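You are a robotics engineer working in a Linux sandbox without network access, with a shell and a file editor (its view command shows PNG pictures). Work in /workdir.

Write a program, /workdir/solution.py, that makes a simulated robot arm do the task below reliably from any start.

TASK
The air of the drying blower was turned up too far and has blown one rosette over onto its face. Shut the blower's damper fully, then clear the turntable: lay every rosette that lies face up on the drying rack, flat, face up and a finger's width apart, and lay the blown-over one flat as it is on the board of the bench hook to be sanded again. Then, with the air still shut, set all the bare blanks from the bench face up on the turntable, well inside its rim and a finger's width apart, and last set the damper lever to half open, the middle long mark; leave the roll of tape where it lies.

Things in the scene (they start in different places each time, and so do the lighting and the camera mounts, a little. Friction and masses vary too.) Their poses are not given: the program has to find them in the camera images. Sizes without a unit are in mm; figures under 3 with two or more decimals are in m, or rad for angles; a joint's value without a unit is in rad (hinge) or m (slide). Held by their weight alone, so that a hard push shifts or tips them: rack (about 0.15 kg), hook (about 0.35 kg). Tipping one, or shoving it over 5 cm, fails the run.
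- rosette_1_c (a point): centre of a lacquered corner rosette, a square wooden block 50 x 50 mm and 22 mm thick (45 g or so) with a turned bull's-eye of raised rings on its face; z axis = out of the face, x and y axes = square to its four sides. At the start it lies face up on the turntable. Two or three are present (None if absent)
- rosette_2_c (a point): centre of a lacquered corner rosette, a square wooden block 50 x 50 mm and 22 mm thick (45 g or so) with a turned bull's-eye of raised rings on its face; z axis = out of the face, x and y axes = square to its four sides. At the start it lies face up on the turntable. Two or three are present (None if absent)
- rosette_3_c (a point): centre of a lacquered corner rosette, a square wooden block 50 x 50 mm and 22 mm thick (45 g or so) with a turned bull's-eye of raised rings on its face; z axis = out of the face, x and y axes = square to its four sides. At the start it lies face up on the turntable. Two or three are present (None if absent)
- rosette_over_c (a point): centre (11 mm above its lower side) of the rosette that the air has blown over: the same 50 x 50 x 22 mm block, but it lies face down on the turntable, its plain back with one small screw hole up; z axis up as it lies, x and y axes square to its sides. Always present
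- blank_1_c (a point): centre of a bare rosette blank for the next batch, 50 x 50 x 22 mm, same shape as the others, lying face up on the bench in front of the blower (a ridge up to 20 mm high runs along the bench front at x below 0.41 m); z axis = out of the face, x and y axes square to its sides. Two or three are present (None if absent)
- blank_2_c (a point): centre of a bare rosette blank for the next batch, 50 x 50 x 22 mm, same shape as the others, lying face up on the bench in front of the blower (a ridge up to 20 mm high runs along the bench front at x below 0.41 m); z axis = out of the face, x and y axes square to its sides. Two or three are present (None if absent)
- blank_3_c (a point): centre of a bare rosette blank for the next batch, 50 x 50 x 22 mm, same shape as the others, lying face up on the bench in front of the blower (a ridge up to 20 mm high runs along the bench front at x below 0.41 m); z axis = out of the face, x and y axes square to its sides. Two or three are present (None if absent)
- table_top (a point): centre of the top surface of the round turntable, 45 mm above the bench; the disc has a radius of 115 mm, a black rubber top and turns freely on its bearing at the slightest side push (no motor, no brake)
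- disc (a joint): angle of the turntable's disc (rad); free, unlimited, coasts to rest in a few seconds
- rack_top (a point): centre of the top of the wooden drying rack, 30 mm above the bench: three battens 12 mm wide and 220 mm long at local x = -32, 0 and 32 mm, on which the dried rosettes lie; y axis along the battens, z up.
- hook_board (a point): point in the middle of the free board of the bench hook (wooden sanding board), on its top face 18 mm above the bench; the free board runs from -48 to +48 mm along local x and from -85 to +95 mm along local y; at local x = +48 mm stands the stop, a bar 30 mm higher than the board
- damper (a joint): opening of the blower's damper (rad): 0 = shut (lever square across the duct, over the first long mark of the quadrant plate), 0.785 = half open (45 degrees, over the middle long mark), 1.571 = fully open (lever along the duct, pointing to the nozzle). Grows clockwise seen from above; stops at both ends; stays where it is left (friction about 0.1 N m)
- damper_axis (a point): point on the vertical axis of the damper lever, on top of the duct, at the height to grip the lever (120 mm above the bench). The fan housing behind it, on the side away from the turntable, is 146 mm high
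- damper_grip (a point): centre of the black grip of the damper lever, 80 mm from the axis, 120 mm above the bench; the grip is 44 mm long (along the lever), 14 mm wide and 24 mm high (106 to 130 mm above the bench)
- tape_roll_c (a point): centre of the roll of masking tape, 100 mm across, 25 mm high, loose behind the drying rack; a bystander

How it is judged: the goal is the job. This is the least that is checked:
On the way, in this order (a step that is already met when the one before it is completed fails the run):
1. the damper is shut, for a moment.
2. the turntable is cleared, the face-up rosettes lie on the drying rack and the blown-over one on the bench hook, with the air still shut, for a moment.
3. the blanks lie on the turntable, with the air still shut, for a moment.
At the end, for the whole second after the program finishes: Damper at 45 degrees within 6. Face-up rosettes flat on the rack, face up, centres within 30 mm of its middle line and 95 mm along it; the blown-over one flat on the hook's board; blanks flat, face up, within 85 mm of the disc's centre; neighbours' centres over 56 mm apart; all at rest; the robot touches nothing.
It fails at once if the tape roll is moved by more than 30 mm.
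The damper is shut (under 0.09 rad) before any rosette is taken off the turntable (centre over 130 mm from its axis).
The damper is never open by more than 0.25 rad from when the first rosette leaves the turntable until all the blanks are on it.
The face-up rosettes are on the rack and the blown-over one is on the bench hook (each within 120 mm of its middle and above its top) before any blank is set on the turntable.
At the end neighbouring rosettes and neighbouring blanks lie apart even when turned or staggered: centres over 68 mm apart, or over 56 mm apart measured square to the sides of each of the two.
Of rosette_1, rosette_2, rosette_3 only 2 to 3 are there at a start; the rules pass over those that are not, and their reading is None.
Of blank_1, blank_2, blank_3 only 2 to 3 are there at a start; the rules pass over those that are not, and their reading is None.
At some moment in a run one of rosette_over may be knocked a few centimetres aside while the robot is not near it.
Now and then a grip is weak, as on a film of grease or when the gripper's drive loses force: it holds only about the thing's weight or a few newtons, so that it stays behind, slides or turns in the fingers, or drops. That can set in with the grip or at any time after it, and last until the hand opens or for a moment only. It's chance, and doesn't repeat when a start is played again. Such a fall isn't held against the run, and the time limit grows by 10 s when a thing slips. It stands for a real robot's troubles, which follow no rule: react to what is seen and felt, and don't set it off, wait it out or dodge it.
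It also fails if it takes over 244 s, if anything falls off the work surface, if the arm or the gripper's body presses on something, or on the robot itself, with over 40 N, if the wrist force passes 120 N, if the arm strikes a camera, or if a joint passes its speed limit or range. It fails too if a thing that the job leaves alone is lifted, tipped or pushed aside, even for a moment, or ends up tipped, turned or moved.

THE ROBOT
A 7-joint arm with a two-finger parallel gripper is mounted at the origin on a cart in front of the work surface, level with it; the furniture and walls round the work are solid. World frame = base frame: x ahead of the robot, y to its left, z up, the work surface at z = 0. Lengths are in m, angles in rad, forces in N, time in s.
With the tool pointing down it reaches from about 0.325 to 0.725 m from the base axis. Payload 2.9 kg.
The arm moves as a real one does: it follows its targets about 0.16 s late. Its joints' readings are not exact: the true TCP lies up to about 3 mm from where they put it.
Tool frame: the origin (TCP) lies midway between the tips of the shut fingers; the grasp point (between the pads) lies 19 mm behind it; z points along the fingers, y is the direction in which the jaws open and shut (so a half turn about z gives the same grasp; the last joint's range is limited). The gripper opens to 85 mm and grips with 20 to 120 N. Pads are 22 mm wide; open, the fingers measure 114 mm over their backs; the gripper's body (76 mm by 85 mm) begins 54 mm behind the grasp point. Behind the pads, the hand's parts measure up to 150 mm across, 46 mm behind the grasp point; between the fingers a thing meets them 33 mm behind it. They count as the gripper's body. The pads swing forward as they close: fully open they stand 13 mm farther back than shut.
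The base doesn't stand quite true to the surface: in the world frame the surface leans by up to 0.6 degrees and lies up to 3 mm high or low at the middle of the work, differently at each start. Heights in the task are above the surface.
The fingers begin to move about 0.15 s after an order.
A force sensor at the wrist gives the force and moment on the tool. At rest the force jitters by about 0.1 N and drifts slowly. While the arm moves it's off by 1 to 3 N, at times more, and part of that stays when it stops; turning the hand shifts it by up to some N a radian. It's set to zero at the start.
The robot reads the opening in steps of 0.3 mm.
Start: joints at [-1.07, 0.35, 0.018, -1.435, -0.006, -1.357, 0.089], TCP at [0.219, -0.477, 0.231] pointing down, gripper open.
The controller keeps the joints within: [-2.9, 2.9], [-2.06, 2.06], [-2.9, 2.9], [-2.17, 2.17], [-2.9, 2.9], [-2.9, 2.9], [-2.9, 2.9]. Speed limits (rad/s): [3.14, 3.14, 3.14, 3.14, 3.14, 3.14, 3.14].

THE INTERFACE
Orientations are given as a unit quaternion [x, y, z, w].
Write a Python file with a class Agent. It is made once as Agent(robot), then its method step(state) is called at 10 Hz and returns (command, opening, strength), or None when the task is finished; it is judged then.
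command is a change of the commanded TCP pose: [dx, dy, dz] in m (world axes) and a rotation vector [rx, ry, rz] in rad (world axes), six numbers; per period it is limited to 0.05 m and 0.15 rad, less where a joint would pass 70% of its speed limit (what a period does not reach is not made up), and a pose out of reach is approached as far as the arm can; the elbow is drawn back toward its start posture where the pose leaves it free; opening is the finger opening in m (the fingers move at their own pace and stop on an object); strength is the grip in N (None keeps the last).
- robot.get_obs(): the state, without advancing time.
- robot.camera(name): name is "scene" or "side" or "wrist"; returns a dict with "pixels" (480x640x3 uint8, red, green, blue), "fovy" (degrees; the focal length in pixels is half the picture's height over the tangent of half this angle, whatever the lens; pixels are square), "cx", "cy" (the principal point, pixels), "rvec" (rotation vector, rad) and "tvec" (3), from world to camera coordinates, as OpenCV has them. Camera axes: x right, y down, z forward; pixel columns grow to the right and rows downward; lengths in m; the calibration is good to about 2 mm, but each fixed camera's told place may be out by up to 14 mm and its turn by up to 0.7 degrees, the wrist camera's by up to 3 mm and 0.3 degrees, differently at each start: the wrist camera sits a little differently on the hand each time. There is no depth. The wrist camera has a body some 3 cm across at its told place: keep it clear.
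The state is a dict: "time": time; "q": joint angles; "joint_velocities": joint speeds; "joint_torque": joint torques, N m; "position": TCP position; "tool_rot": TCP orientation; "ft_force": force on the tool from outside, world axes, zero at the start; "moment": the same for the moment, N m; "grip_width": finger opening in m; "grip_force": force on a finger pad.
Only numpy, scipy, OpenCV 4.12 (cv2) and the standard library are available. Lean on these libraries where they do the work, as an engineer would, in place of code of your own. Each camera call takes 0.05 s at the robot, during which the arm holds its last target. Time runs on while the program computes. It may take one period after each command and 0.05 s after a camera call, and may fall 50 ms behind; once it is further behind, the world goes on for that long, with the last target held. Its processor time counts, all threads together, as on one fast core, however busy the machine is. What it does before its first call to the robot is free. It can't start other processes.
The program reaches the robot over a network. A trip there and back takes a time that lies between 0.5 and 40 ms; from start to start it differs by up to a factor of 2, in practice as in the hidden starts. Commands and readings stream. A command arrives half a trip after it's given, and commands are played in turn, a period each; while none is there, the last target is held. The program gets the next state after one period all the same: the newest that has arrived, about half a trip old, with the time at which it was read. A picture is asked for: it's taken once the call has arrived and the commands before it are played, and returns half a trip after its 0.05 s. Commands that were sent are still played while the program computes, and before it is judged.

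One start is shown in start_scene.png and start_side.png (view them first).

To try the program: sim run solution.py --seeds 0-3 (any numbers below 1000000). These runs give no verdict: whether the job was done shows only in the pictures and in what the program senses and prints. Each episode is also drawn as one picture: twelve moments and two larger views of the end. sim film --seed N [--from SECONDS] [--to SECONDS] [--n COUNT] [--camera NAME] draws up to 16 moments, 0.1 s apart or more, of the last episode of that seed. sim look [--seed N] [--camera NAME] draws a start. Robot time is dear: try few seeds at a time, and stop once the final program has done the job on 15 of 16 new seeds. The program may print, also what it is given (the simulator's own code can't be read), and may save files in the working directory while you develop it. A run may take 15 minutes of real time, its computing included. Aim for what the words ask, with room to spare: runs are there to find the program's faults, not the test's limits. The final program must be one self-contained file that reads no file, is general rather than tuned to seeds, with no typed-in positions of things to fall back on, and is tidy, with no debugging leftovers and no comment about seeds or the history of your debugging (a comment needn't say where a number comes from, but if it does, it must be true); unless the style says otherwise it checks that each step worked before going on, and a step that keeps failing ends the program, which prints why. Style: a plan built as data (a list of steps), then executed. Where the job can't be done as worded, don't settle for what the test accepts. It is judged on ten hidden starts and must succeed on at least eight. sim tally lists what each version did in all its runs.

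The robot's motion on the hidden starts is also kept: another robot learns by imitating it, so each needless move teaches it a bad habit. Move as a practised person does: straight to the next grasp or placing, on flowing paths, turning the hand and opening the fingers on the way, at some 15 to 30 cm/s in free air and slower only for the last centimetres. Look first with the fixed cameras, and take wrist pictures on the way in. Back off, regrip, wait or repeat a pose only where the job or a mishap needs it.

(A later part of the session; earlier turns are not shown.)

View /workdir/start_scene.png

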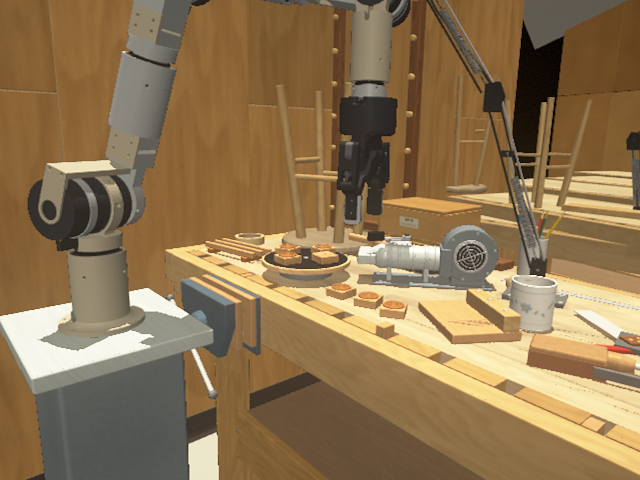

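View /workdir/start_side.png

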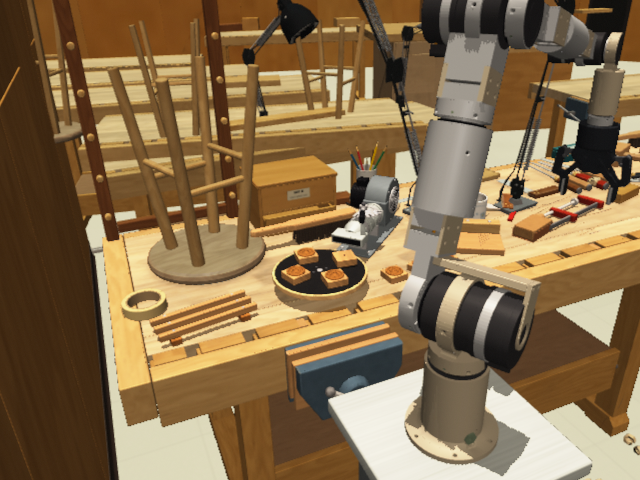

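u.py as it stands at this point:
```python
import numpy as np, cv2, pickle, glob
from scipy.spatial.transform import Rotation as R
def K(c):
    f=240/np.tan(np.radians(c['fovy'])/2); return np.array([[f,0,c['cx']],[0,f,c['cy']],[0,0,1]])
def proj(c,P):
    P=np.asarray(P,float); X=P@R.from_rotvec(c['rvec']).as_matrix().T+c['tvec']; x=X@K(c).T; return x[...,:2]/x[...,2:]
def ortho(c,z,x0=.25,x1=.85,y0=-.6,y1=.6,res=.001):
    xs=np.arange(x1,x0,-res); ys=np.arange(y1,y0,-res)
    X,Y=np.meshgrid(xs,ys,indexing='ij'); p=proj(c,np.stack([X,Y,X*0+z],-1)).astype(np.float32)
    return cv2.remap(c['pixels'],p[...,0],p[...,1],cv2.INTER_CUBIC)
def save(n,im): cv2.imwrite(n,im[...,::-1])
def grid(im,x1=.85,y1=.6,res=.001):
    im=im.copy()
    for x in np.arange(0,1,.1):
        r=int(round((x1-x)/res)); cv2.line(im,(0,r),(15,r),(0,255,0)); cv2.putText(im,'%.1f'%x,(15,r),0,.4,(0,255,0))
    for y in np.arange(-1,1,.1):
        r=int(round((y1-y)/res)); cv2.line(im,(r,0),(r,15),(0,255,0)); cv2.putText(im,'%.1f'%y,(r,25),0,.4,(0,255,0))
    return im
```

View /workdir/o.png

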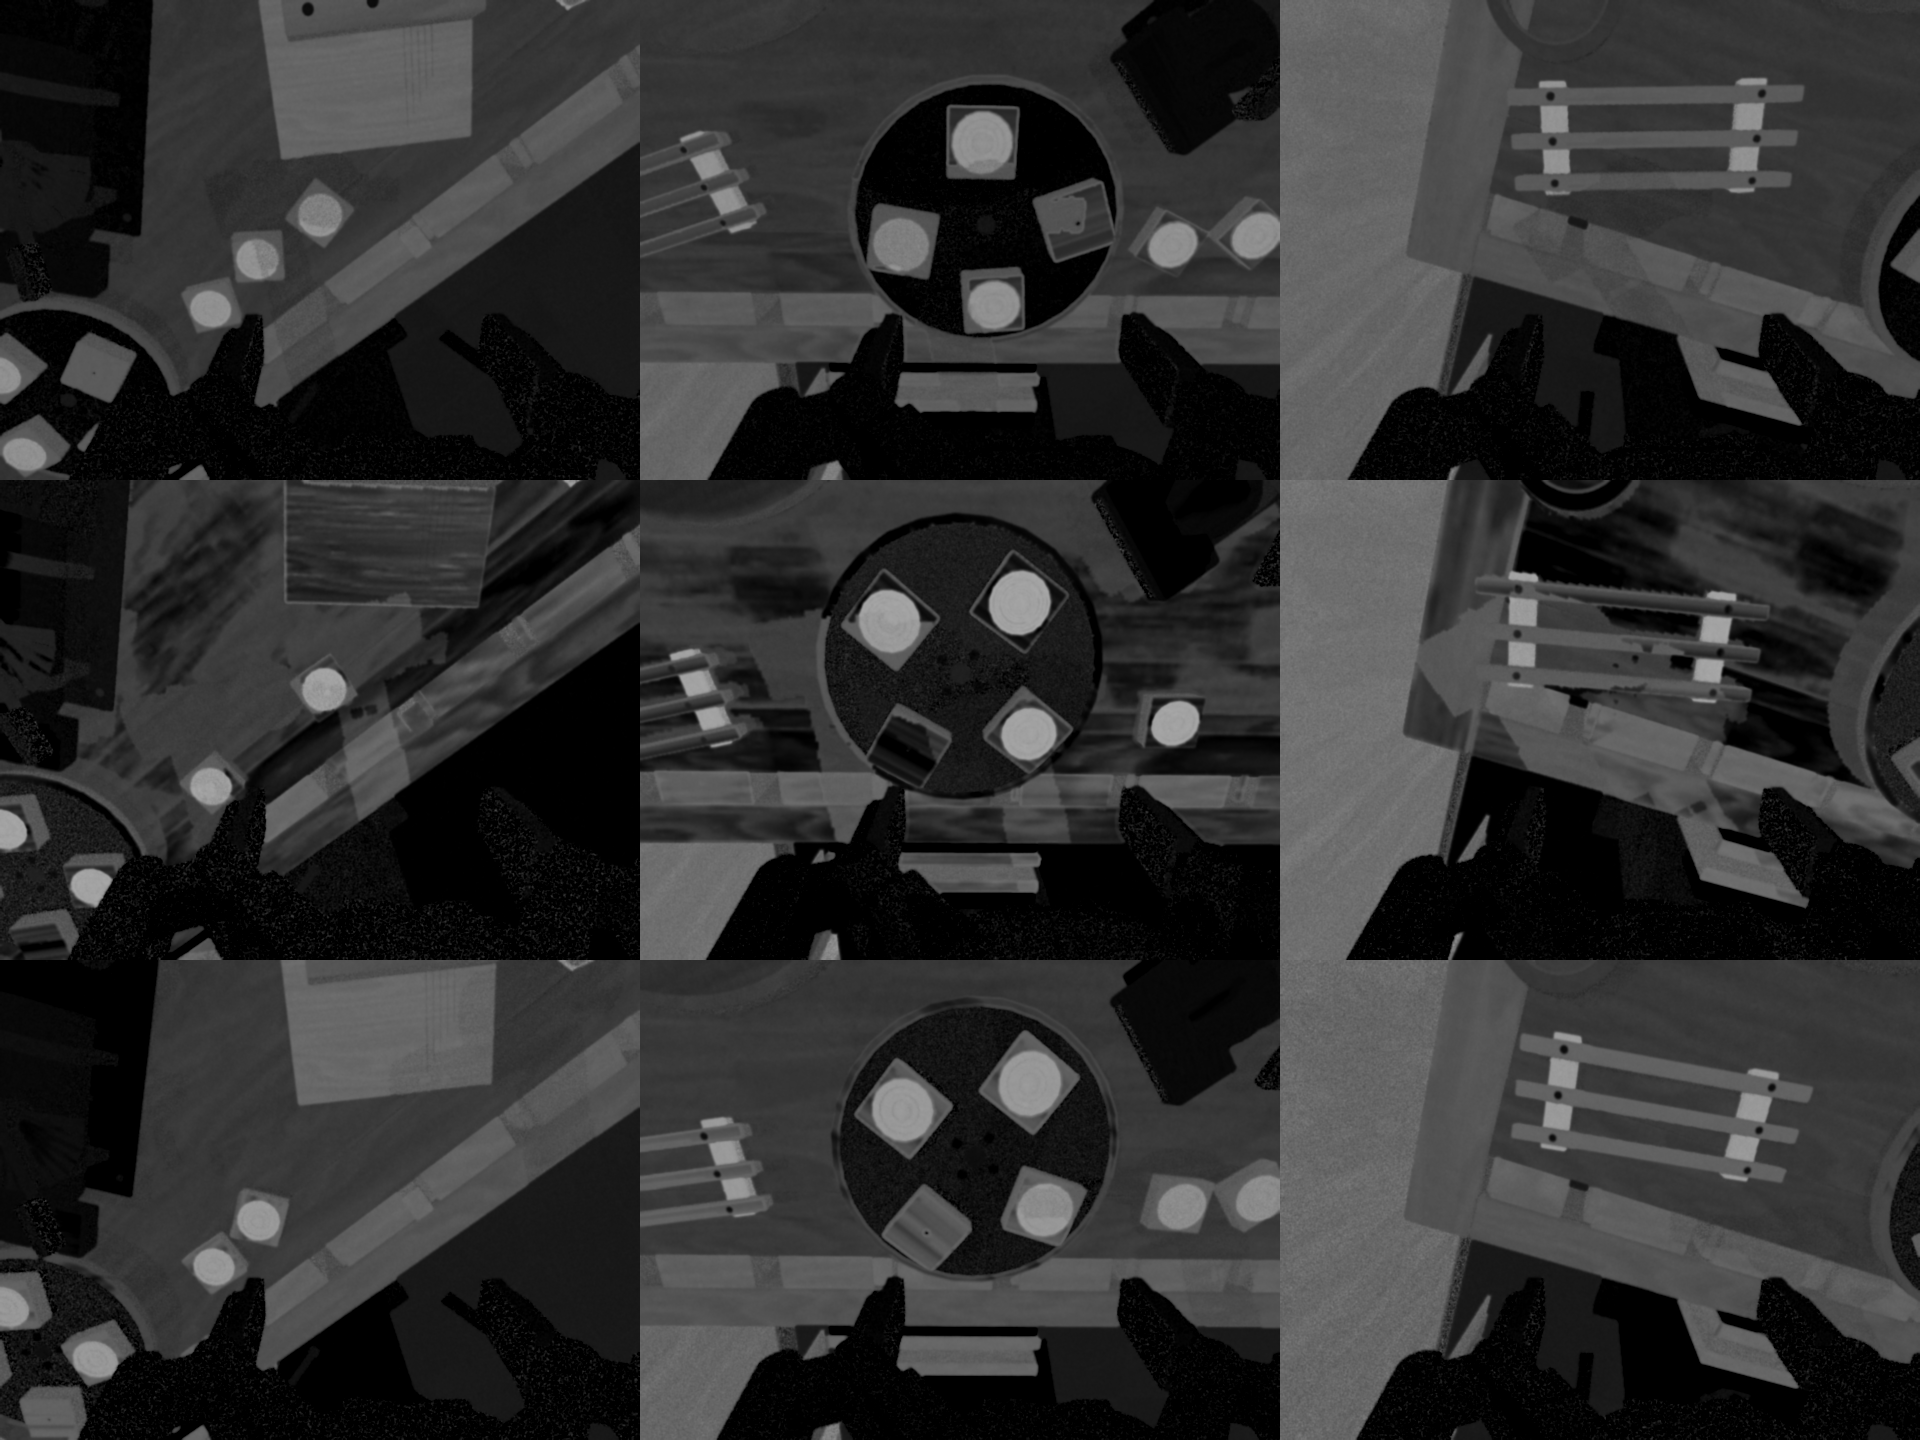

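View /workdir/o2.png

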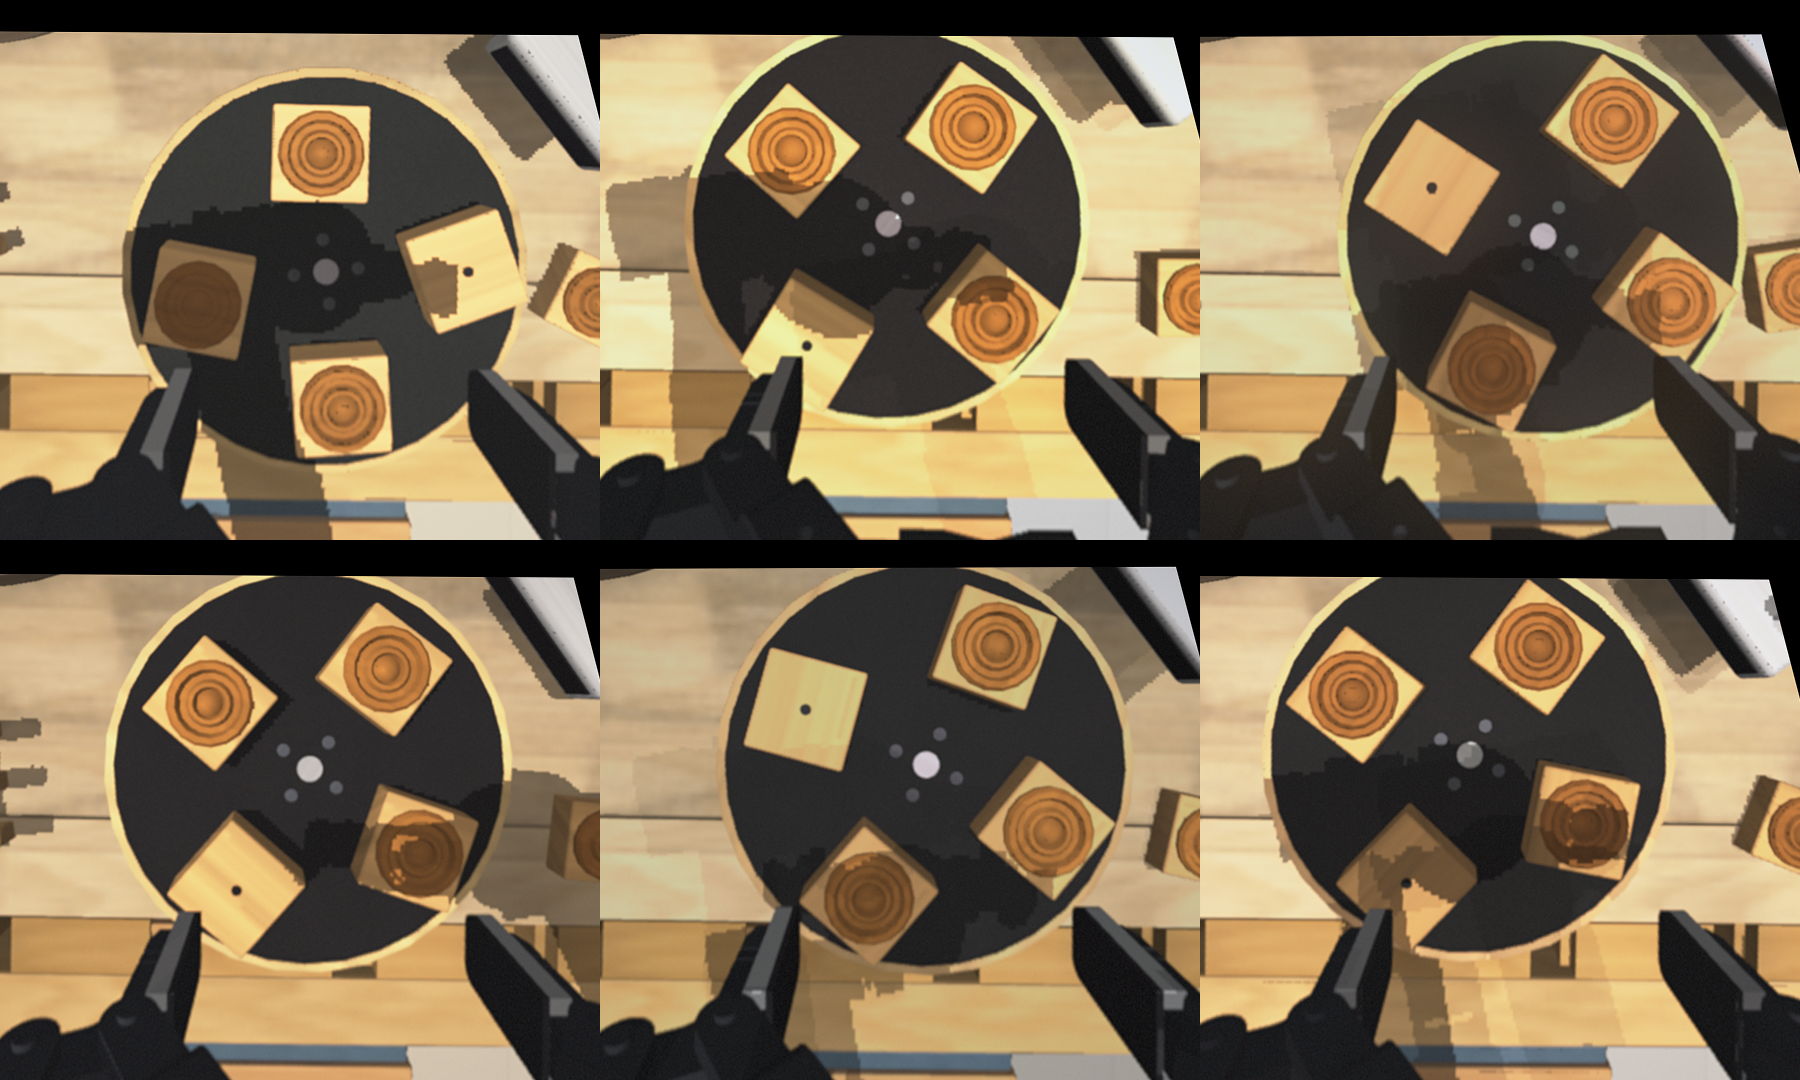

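```bash
cd /workdir; python3 -c "
from u import *
a=[]
F=sorted(glob.glob('sv/*'))
for k,f in enumerate(F[:3]):
  D=pickle.load(open(f,'rb'))
  for i in (4,5,6):
    a.append(ortho(D[i],.11,.54,.72,-.24,-.04,.000333))
save('o.png',np.vstack([np.hstack(a[i:i+3]) for i in (0,3,6)]))
a=[]
for k,f in enumerate(F):
  D=pickle.load(open(f,'rb'))
  a.append(np.hstack([ortho(D[0],.03,.3,.8,-.6,.6,.002),ortho(D[1],.03,.3,.8,-.6,.6,.002),ortho(D[3],.018,.3,.8,-.6,0,.002)]))
  print([(-R.from_rotvec(c['rvec']).as_matrix().T@c['tvec']).round(3) for c in D[:2]], [np.round(c['st']['position'],4) for c in D[:2]],D[1]['st']['time'])
save('o2.png',np.vstack(a))
"
```

View /workdir/o.png

View /workdir/o2.png

```text
[array([-0.254, -0.938,  0.359]), array([-0.571,  0.445,  0.666])] [array([ 0.2216, -0.4739,  0.2261]), array([ 0.2217, -0.4739,  0.2261])] 0.1417
[array([-0.245, -0.927,  0.355]), array([-0.539,  0.429,  0.677])] [array([ 0.2217, -0.4736,  0.2286]), array([ 0.2216, -0.4736,  0.2286])] 0.1667
[array([-0.243, -0.928,  0.399]), array([-0.553,  0.446,  0.693])] [array([ 0.2203, -0.477 ,  0.2308]), array([ 0.2204, -0.477 ,  0.2308])] 0.1417
[array([-0.264, -0.953,  0.358]), array([-0.54 ,  0.441,  0.68 ])] [array([ 0.2218, -0.4736,  0.2286]), array([ 0.2217, -0.4736,  0.2286])] 0.1333
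[array([-0.233, -0.923,  0.397]), array([-0.559,  0.443,  0.701])] [array([ 0.2191, -0.4748,  0.2259]), array([ 0.2191, -0.4748,  0.2259])] 0.1417
[array([-0.273, -0.946,  0.348]), array([-0.567,  0.422,  0.658])] [array([ 0.2228, -0.4758,  0.2285]), array([ 0.2227, -0.4759,  0.2285])] 0.15
```

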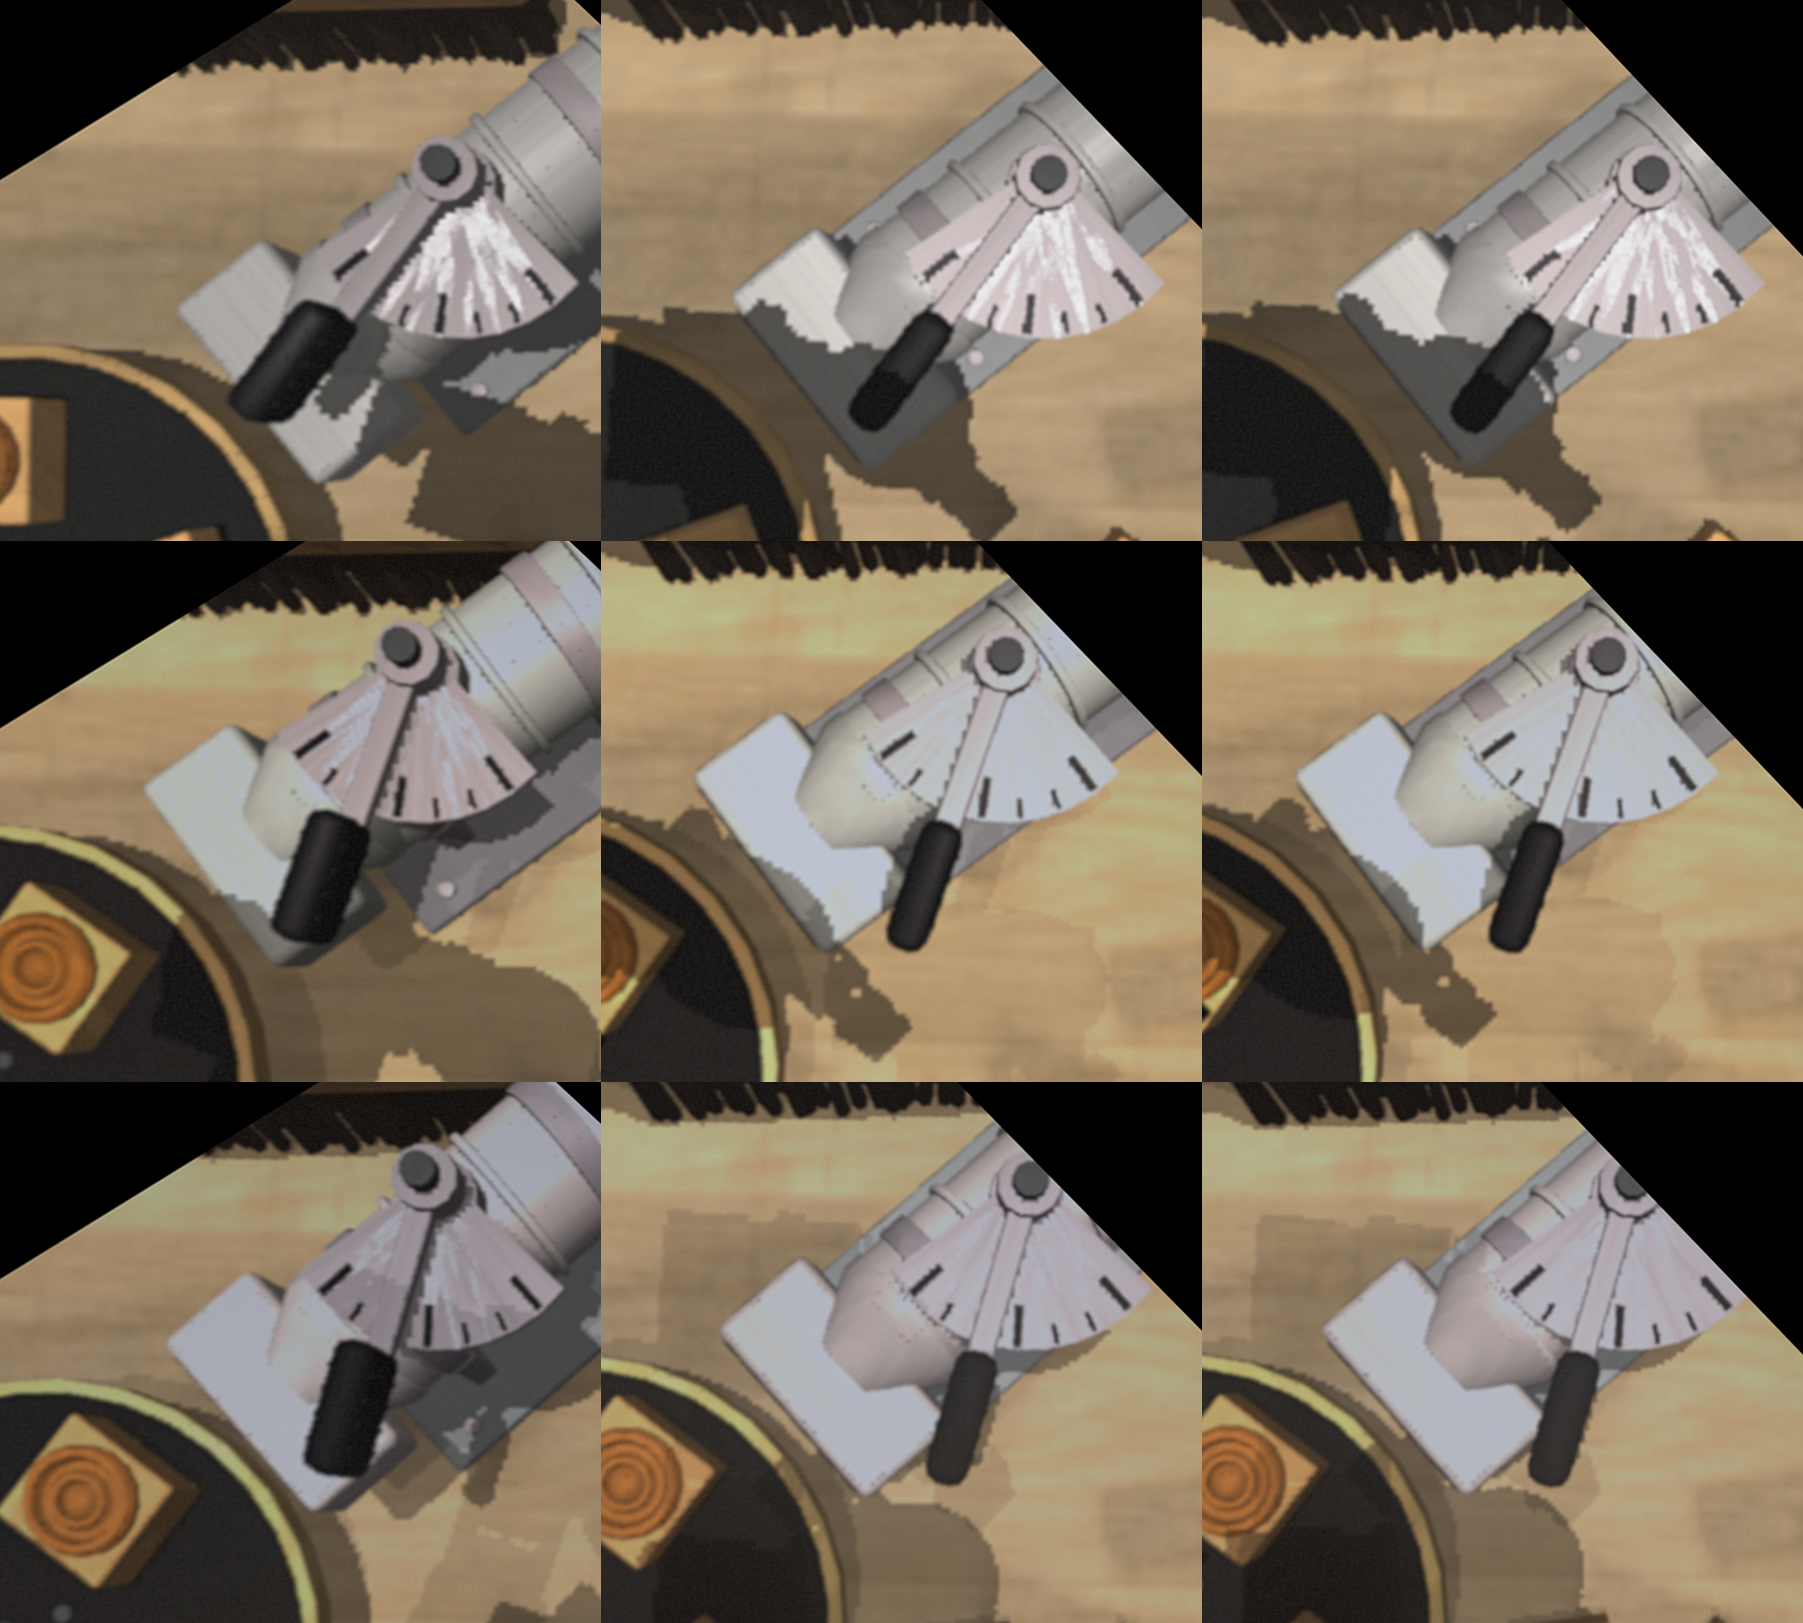

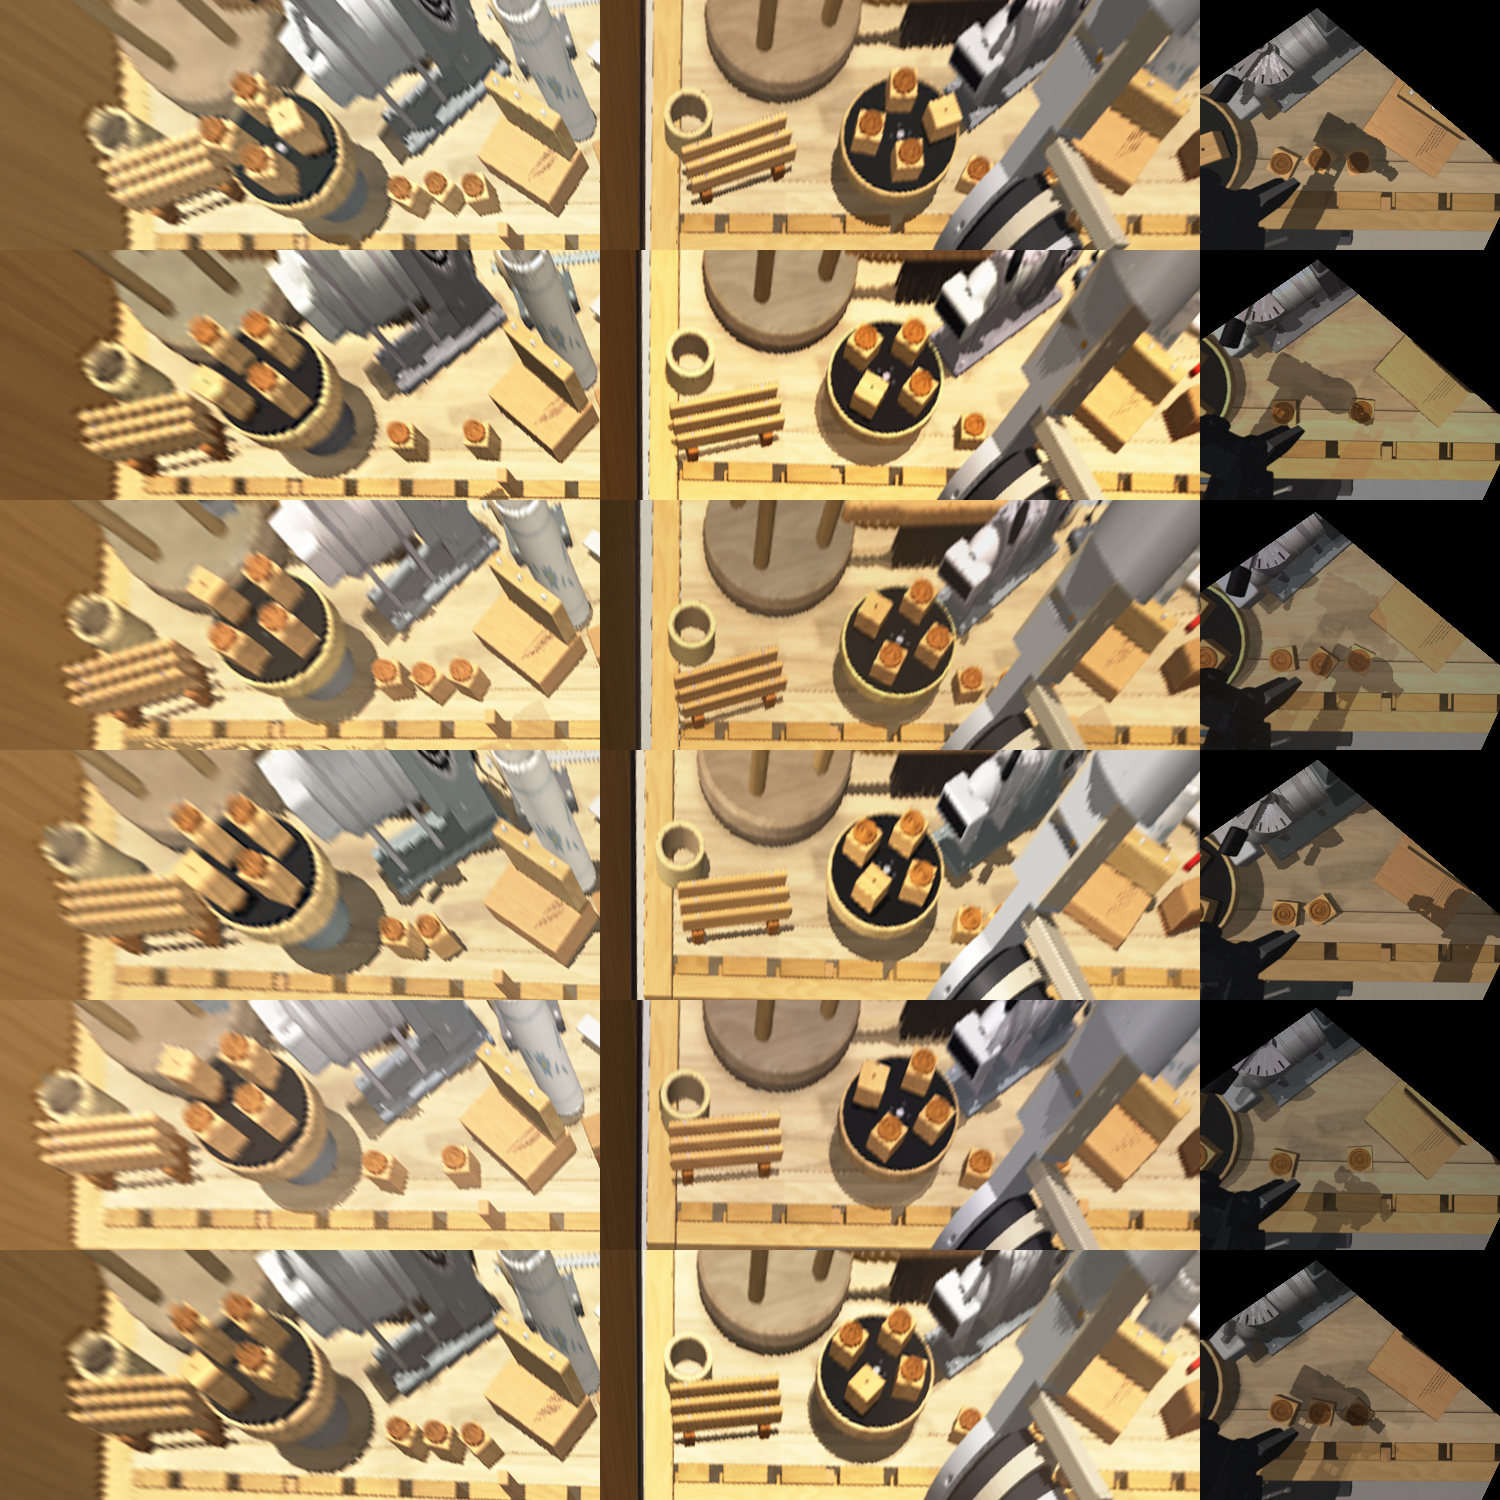

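```bash
cd /workdir; cat > per.py <<'E'
import cv2
import numpy as np
from scipy.optimize import least_squares
from scipy.spatial.transform import Rotation
cv2.setNumThreads(1)

def unit(angle):
    return np.array([np.cos(angle), np.sin(angle)])

def turned(xy, angle):
    c, s = unit(angle)
    return np.asarray(xy) @ np.array([[c, s], [-s, c]])

def wrap(angle, period=2 * np.pi):
    return (angle + period / 2) % period - period / 2

LOG = np.log(np.arange(256, dtype=np.float32) + 8)
MIX = np.float32([[1 / 3, 1 / 3, 1 / 3], [3, -3, 0], [0, 3, -3]])

class View:
    def __init__(self, shot):
        f = shot["pixels"].shape[0] / 2 / np.tan(np.radians(shot["fovy"]) / 2)
        K = np.array([[f, 0, shot["cx"]], [0, f, shot["cy"]], [0, 0, 1]])
        rot = Rotation.from_rotvec(shot["rvec"]).as_matrix()
        self.eye = -rot.T @ shot["tvec"]
        self.KR = K @ rot
        self.colour = cv2.transform(cv2.GaussianBlur(cv2.LUT(shot["pixels"], LOG), (0, 0), 0.6), MIX)

    def project(self, points):
        p = (points - self.eye) @ self.KR.T
        return p[..., :2] / p[..., 2:]

    def slide(self, points, z):
        ray = points - self.eye
        return self.eye + ray * ((z - self.eye[2]) / ray[..., 2])[..., None]

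    def sample(self, points):
        uv = np.atleast_3d(self.project(points).T).T.astype(np.float32)
        out = cv2.remap(self.colour, uv, None, cv2.INTER_LINEAR, borderMode=cv2.BORDER_REPLICATE)
        return out.reshape(points.shape)

    def plan(self, centre, half, res):
        n = np.ceil(np.broadcast_to(half, 2) / res).astype(int)
        corner = np.array([*(centre[:2] - n * res), centre[2]])
        H = self.KR @ np.column_stack([[res, 0, 0], [0, res, 0], corner - self.eye])
        image = cv2.warpPerspective(self.colour, H, tuple(2 * n + 1), flags=cv2.INTER_LINEAR | cv2.WARP_INVERSE_MAP, borderMode=cv2.BORDER_REPLICATE)
        return image, corner

def line(a, b, z, step):
    a, b = np.array(a), np.array(b)
    n = max(2, int(np.linalg.norm(b - a) / step))
    xy = a + np.outer((np.arange(n) + 0.5) / n, b - a)
    return np.column_stack([xy, np.full(n, z), np.full(n, np.arctan2(*(b - a)[::-1]) - np.pi / 2)])

def rectangle(x0, x1, y0, y1, z, step):
    c = [(x0, y0), (x1, y0), (x1, y1), (x0, y1)]
    return np.vstack([line(c[i - 1], c[i], z, step) for i in range(4)])

def circle(r, z, n):
    a = np.arange(n) * 2 * np.pi / n
    return np.column_stack([r * unit(a).T, np.full(n, z), a])

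def posed(outline, pose):
    points = np.column_stack([turned(outline[:, :2], pose[3]), outline[:, 2]]) + pose[:3]
    return points, outline[:, 3] + pose[3]

def edge_field(image, res, soft):
    gx, gy = (cv2.Sobel(image, cv2.CV_32F, *d, scale=1 / 4) for d in ((1, 0), (0, 1)))
    ones = np.ones((1, 3), np.float32)
    xx, yy, xy = (cv2.transform(a * b, ones) for a, b in ((gx, gx), (gy, gy), (gx, gy)))
    total = xx + yy + soft ** 2
    return np.dstack([(xx - yy) / total, 2 * xy / total])

def search(view, outline, centre, span, yaws, res, soft=0.15):
    shapes = []
    for yaw in yaws:
        points, normal = posed(outline, np.r_[centre[:3], yaw])
        shapes.append((np.rint((view.slide(points, centre[2]) - centre[:3])[:, :2] / res).astype(int), normal))
    m = max(np.abs(ij).max() for ij, _ in shapes)
    n = np.ceil(np.broadcast_to(span, 2) / res).astype(int)
    field = edge_field(view.plan(centre, (n + m - 0.5) * res, res)[0], res, soft)
    best = (-1, None)
    for yaw, (ij, normal) in zip(yaws, shapes):
        template = np.zeros((2 * m + 1, 2 * m + 1, 2), np.float32)
        np.add.at(template, (ij[:, 1] + m, ij[:, 0] + m), unit(2 * normal).T / len(ij))
        _, score, _, at = cv2.minMaxLoc(cv2.matchTemplate(field, template, cv2.TM_CCORR))
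        if score > best[0]:
            best = score, np.r_[centre[:2] + (at - n) * res, centre[2], yaw]
    return best

def refine(view, outline, pose, reaches=(0.003, 0.0015), give=0.01, dbg=None):
    z0 = pose[2]
    for reach in reaches:
        points, normal = posed(outline, pose)
        across = np.column_stack([unit(normal).T, 0 * normal])
        steps = np.linspace(-reach, reach, 21)
        probe = points[:, None] + steps[:, None] * across[:, None]
        slope = np.linalg.norm(view.sample(probe + 5e-4 * across[:, None]) - view.sample(probe - 5e-4 * across[:, None]), axis=2)
        k = np.argmax(slope * (1 - 0.5 * (steps / reach) ** 2), axis=1)
        rows = np.arange(len(k))
        good = (k > 0) & (k < 20) & (slope[rows, k] > 0.06)
        if good.sum() < 8:
            return 0.0, pose
        seen = probe[rows, k][good]

        def misfit(p):
            model, normal = posed(outline[good], p)
            off = np.sum((view.slide(seen, model[:, 2]) - model)[:, :2] * unit(normal).T, axis=1)
            return np.r_[off / 4e-4, (p[2] - z0) / give]

        fit = least_squares(misfit, pose, loss="soft_l1", x_scale=[1, 1, 1, 20], max_nfev=8)
        pose = fit.x
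    if dbg is not None: dbg.append((good,fit.fun[:-1]*.4))
    return np.sum(np.abs(fit.fun[:-1]) < 2) / len(outline), pose
E
cat > t1.py <<'E'
from u import *
from per import *
import time
F=sorted(glob.glob('sv/*')); DD=[pickle.load(open(f,'rb')) for f in F]
def red(v,c,half):
    im,co=v.plan(np.array(c),half,.002); r=im[...,1]
    k=np.hypot(*np.mgrid[-14:15,-14:15])*.002
    a=(k<.018)*1.;b=((k>.023)&(k<.028))*1.
    s=cv2.filter2D(r,-1,a/a.sum()-b/b.sum())
    pk=(s==cv2.dilate(s,np.ones((15,15))))&(s>.3)
    return [(co+[j*.002,i*.002,0],s[i,j]) for i,j in zip(*np.nonzero(pk))]
for D in DD[:3]:
  print()
  for i in (8,9,10,11):
    v=View(D[i]); t=time.time()
    s,p=search(v,circle(.11,0,90),np.array([.5,.03,.045]),.05,[0],.002)
    s2,p=refine(v,circle(.11,0,90),p,(.004,.002))
    print('disc',i,round(s,2),round(s2,2),p.round(4), v.eye.round(3))
    for c,sc in red(v,[.5,.03,.065],.11):
        sq=rectangle(-.025,.025,-.025,.025,0,.004)
        s,p=search(v,sq,c,.004,np.radians(np.arange(0,90,4)),.001)
        s2,p=refine(v,sq,p); s3,q=refine(v,circle(.0215,0,40),p)
        print('    ',round(sc,2),round(s,2),round(s2,2),p.round(4),round(s3,2),q.round(4))
    print(time.time()-t)
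E
python3 t1.py
```

```text

disc 8 0.71 0.63 [0.5014 0.0171 0.0428 0.099 ] [ 0.613 -0.078  0.323]
     0.34 0.25 0.52 [ 0.4301 -0.0834  0.0679  0.    ] 0.22 [ 0.4452 -0.0833  0.0915 -0.3077]
     0.32 0.15 0.4 [ 0.5167 -0.0477  0.0704  0.5707] 0.32 [ 0.5155 -0.0485  0.0738  0.2375]
     0.5 0.58 0.67 [0.4377 0.0066 0.0657 0.0744] 0.95 [0.4379 0.0064 0.0676 0.0262]
     0.5 0.58 0.81 [ 0.5663  0.016   0.0703 -0.0071] 1.0 [0.5654 0.0171 0.0696 0.016 ]
     0.4 0.23 0.48 [0.5    0.0902 0.0622 1.07  ] 0.6 [0.4994 0.0893 0.061  1.0637]
0.820920467376709
disc 9 0.86 0.61 [ 0.5014  0.0145  0.0428 -0.009 ] [0.577 0.036 0.337]
     0.41 0.12 0.52 [ 0.5175 -0.0346  0.0621  1.3173] 0.55 [ 0.5174 -0.0347  0.0634  1.4112]
     0.71 0.88 0.98 [0.4355 0.0096 0.0647 0.0607] 1.0 [0.4356 0.0094 0.0656 0.1115]
     0.73 0.95 1.0 [0.5637 0.0206 0.0655 1.5455] 1.0 [0.5636 0.0205 0.0664 1.4079]
     0.5 0.73 0.98 [0.4877 0.0819 0.0652 1.3807] 1.0 [0.4878 0.0821 0.0663 1.4552]
     0.38 0.25 0.31 [0.4294 0.116  0.0653 0.7315] 0.4 [0.425  0.1167 0.0607 0.72  ]
0.7998015880584717
disc 10 0.82 0.63 [ 0.5013  0.0142  0.0426 -0.0691] [0.572 0.039 0.314]
     0.39 0.11 0.48 [ 0.5109 -0.04    0.072   0.7972] 0.32 [ 0.5092 -0.0436  0.0608  0.8742]
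     0.76 0.9 1.0 [0.4352 0.0093 0.0636 0.062 ] 1.0 [0.4363 0.0094 0.0666 0.1122]
     0.81 0.95 1.0 [0.5636 0.0203 0.0645 1.5452] 1.0 [0.5636 0.0202 0.0656 1.4632]
     0.5 0.71 0.75 [0.4922 0.08   0.0726 1.3947] 1.0 [0.4886 0.0814 0.0683 1.4354]
     0.35 0.21 0.31 [0.437  0.1206 0.0646 0.584 ] 0.42 [0.4407 0.119  0.0692 0.7651]
0.7995316982269287
disc 11 0.71 0.68 [0.5011 0.0162 0.0422 0.0808] [0.567 0.045 0.269]
     0.37 0.31 0.54 [ 0.4994 -0.0452  0.0618  0.3544] 0.32 [ 0.5042 -0.0451  0.0681  0.5886]
     0.84 0.83 1.0 [0.4348 0.0089 0.0621 0.0653] 1.0 [0.4347 0.0086 0.0631 0.153 ]
     0.93 0.95 1.0 [0.5633 0.0198 0.0629 1.544 ] 1.0 [0.5635 0.0198 0.0667 1.651 ]
     0.51 0.73 1.0 [0.4873 0.0814 0.0624 1.3764] 1.0 [0.4884 0.081  0.0669 1.4333]
     0.32 0.2 0.31 [0.4486 0.1202 0.0748 0.6092] 0.3 [0.4462 0.1204 0.0717 0.6594]
0.8147861957550049

disc 8 0.75 0.58 [0.5209 0.0355 0.0426 0.0024] [ 0.613 -0.08   0.32 ]
     0.94 0.91 1.0 [ 0.4823 -0.0202  0.0664  0.8888] 1.0 [ 0.4807 -0.0199  0.065   0.8774]
     0.67 0.93 0.88 [ 0.5782 -0.01    0.0671  0.9645] 1.0 [ 0.5776 -0.0089  0.066   0.9422]
     0.4 0.15 0.56 [0.4195 0.0381 0.0697 0.0652] 0.57 [0.4176 0.0372 0.0697 0.2332]
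     0.62 0.86 1.0 [0.5654 0.0825 0.0646 0.8502] 1.0 [0.566  0.0806 0.0688 0.9142]
0.6575369834899902
disc 9 0.85 0.66 [0.5273 0.0382 0.0426 0.0499] [0.578 0.035 0.334]
     0.88 0.87 0.98 [ 0.4807 -0.0168  0.0647  0.8862] 1.0 [ 0.4797 -0.0172  0.0637  0.8681]
     1.04 0.94 1.0 [ 0.5769 -0.0052  0.0647  0.9536] 1.0 [ 0.5768 -0.006   0.0632  1.0138]
     0.84 0.94 1.0 [0.5651 0.0846 0.0665 0.8547] 1.0 [0.565  0.0852 0.0659 0.8757]
     0.33 0.21 0.38 [0.4338 0.1167 0.0661 0.9048] 0.42 [0.4302 0.1202 0.0567 0.8063]
0.6457762718200684
disc 10 0.82 0.59 [ 0.5215  0.0381  0.0427 -0.1069] [0.573 0.039 0.311]
     0.89 0.86 1.0 [ 0.4801 -0.0173  0.063   0.8823] 1.0 [ 0.4797 -0.0174  0.0634  1.    ]
     1.04 0.93 1.0 [ 0.5767 -0.0055  0.0635  0.9528] 1.0 [ 0.5767 -0.0062  0.0635  0.8728]
     0.91 0.94 1.0 [0.5649 0.0846 0.065  0.853 ] 1.0 [0.5649 0.085  0.065  0.9971]
     0.39 0.14 0.46 [0.4156 0.1338 0.0729 1.2062] 0.32 [0.4183 0.1317 0.0776 1.1575]
0.6525111198425293
disc 11 0.65 0.47 [ 0.5206  0.0352  0.0414 -0.1027] [0.567 0.045 0.266]
     0.92 0.8 0.96 [ 0.4796 -0.0178  0.062   0.882 ] 1.0 [ 0.4804 -0.0172  0.0649  0.9585]
     1.02 0.93 1.0 [ 0.5764 -0.0058  0.0623  0.9523] 1.0 [ 0.5765 -0.0064  0.0637  1.017 ]
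     0.41 0.39 0.81 [0.4829 0.068  0.0659 1.0504] 0.52 [0.4779 0.0682 0.0526 1.1054]
     0.96 0.95 1.0 [0.5647 0.0845 0.0625 0.8522] 1.0 [0.5648 0.0843 0.0658 0.9539]
     0.38 0.24 0.54 [0.4267 0.1428 0.0594 1.5493] 0.3 [0.4232 0.1444 0.0586 1.5467]
0.8084075450897217

disc 8 0.78 0.68 [0.5191 0.0074 0.0456 0.0276] [ 0.616 -0.072  0.316]
     0.52 0.89 0.98 [ 0.4928 -0.0558  0.0695  0.928 ] 1.0 [ 0.4919 -0.0565  0.0699  0.8952]
     0.59 0.95 1.0 [ 0.5814 -0.0285  0.067   0.9192] 1.0 [ 0.581  -0.0281  0.0681  0.9219]
     0.73 0.77 0.98 [0.4572 0.0333 0.066  1.0958] 1.0 [0.46   0.0313 0.0723 1.1381]
0.4925227165222168
disc 9 0.89 0.63 [0.516  0.0025 0.0444 0.024 ] [0.579 0.041 0.331]
     0.3 0.22 0.4 [ 0.4296 -0.0773  0.0628  0.7724] 0.48 [ 0.4327 -0.0759  0.0644  1.065 ]
     0.68 0.9 1.0 [ 0.4898 -0.0543  0.0659  0.918 ] 1.0 [ 0.4902 -0.0538  0.0686  1.0129]
     0.72 0.96 1.0 [ 0.5799 -0.0253  0.0656  0.9162] 1.0 [ 0.58   -0.0256  0.0673  0.9792]
     0.45 0.82 0.98 [0.4584 0.036  0.0698 1.1012] 1.0 [0.4581 0.0354 0.0714 1.0519]
     0.38 0.23 0.35 [0.4307 0.1258 0.0595 1.1131] 0.32 [0.4239 0.1313 0.0458 1.0616]
0.7959473133087158
disc 10 0.89 0.62 [ 0.5175  0.0022  0.0443 -0.0424] [0.575 0.044 0.308]
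     0.7 0.89 1.0 [ 0.4895 -0.0548  0.0647  0.9148] 1.0 [ 0.4906 -0.0535  0.0694  0.8902]
     0.76 0.96 1.0 [ 0.5799 -0.0262  0.0634  0.915 ] 1.0 [ 0.58   -0.0258  0.0672  0.9361]
     0.45 0.82 0.94 [0.4585 0.0359 0.0692 1.1089] 1.0 [0.4583 0.0352 0.0711 1.0601]
     0.36 0.24 0.4 [0.4292 0.1302 0.0609 1.1585] 0.32 [0.4239 0.1322 0.053  1.0414]
0.635021448135376
disc 11 0.77 0.59 [0.5144 0.0033 0.0446 0.0394] [0.569 0.05  0.263]
     0.77 0.83 0.98 [ 0.489  -0.0558  0.063   0.9176] 1.0 [ 0.4902 -0.0541  0.0678  0.6059]
     0.84 0.95 1.0 [ 0.58   -0.0276  0.0609  0.9187] 1.0 [ 0.5798 -0.0258  0.0674  0.9836]
     0.46 0.76 0.88 [0.4598 0.0362 0.0702 1.1165] 0.98 [0.4586 0.0349 0.0706 1.2064]
     0.37 0.16 0.38 [0.4381 0.1306 0.0609 1.149 ] 0.3 [0.4398 0.1302 0.0609 1.0203]
0.6335592269897461
```

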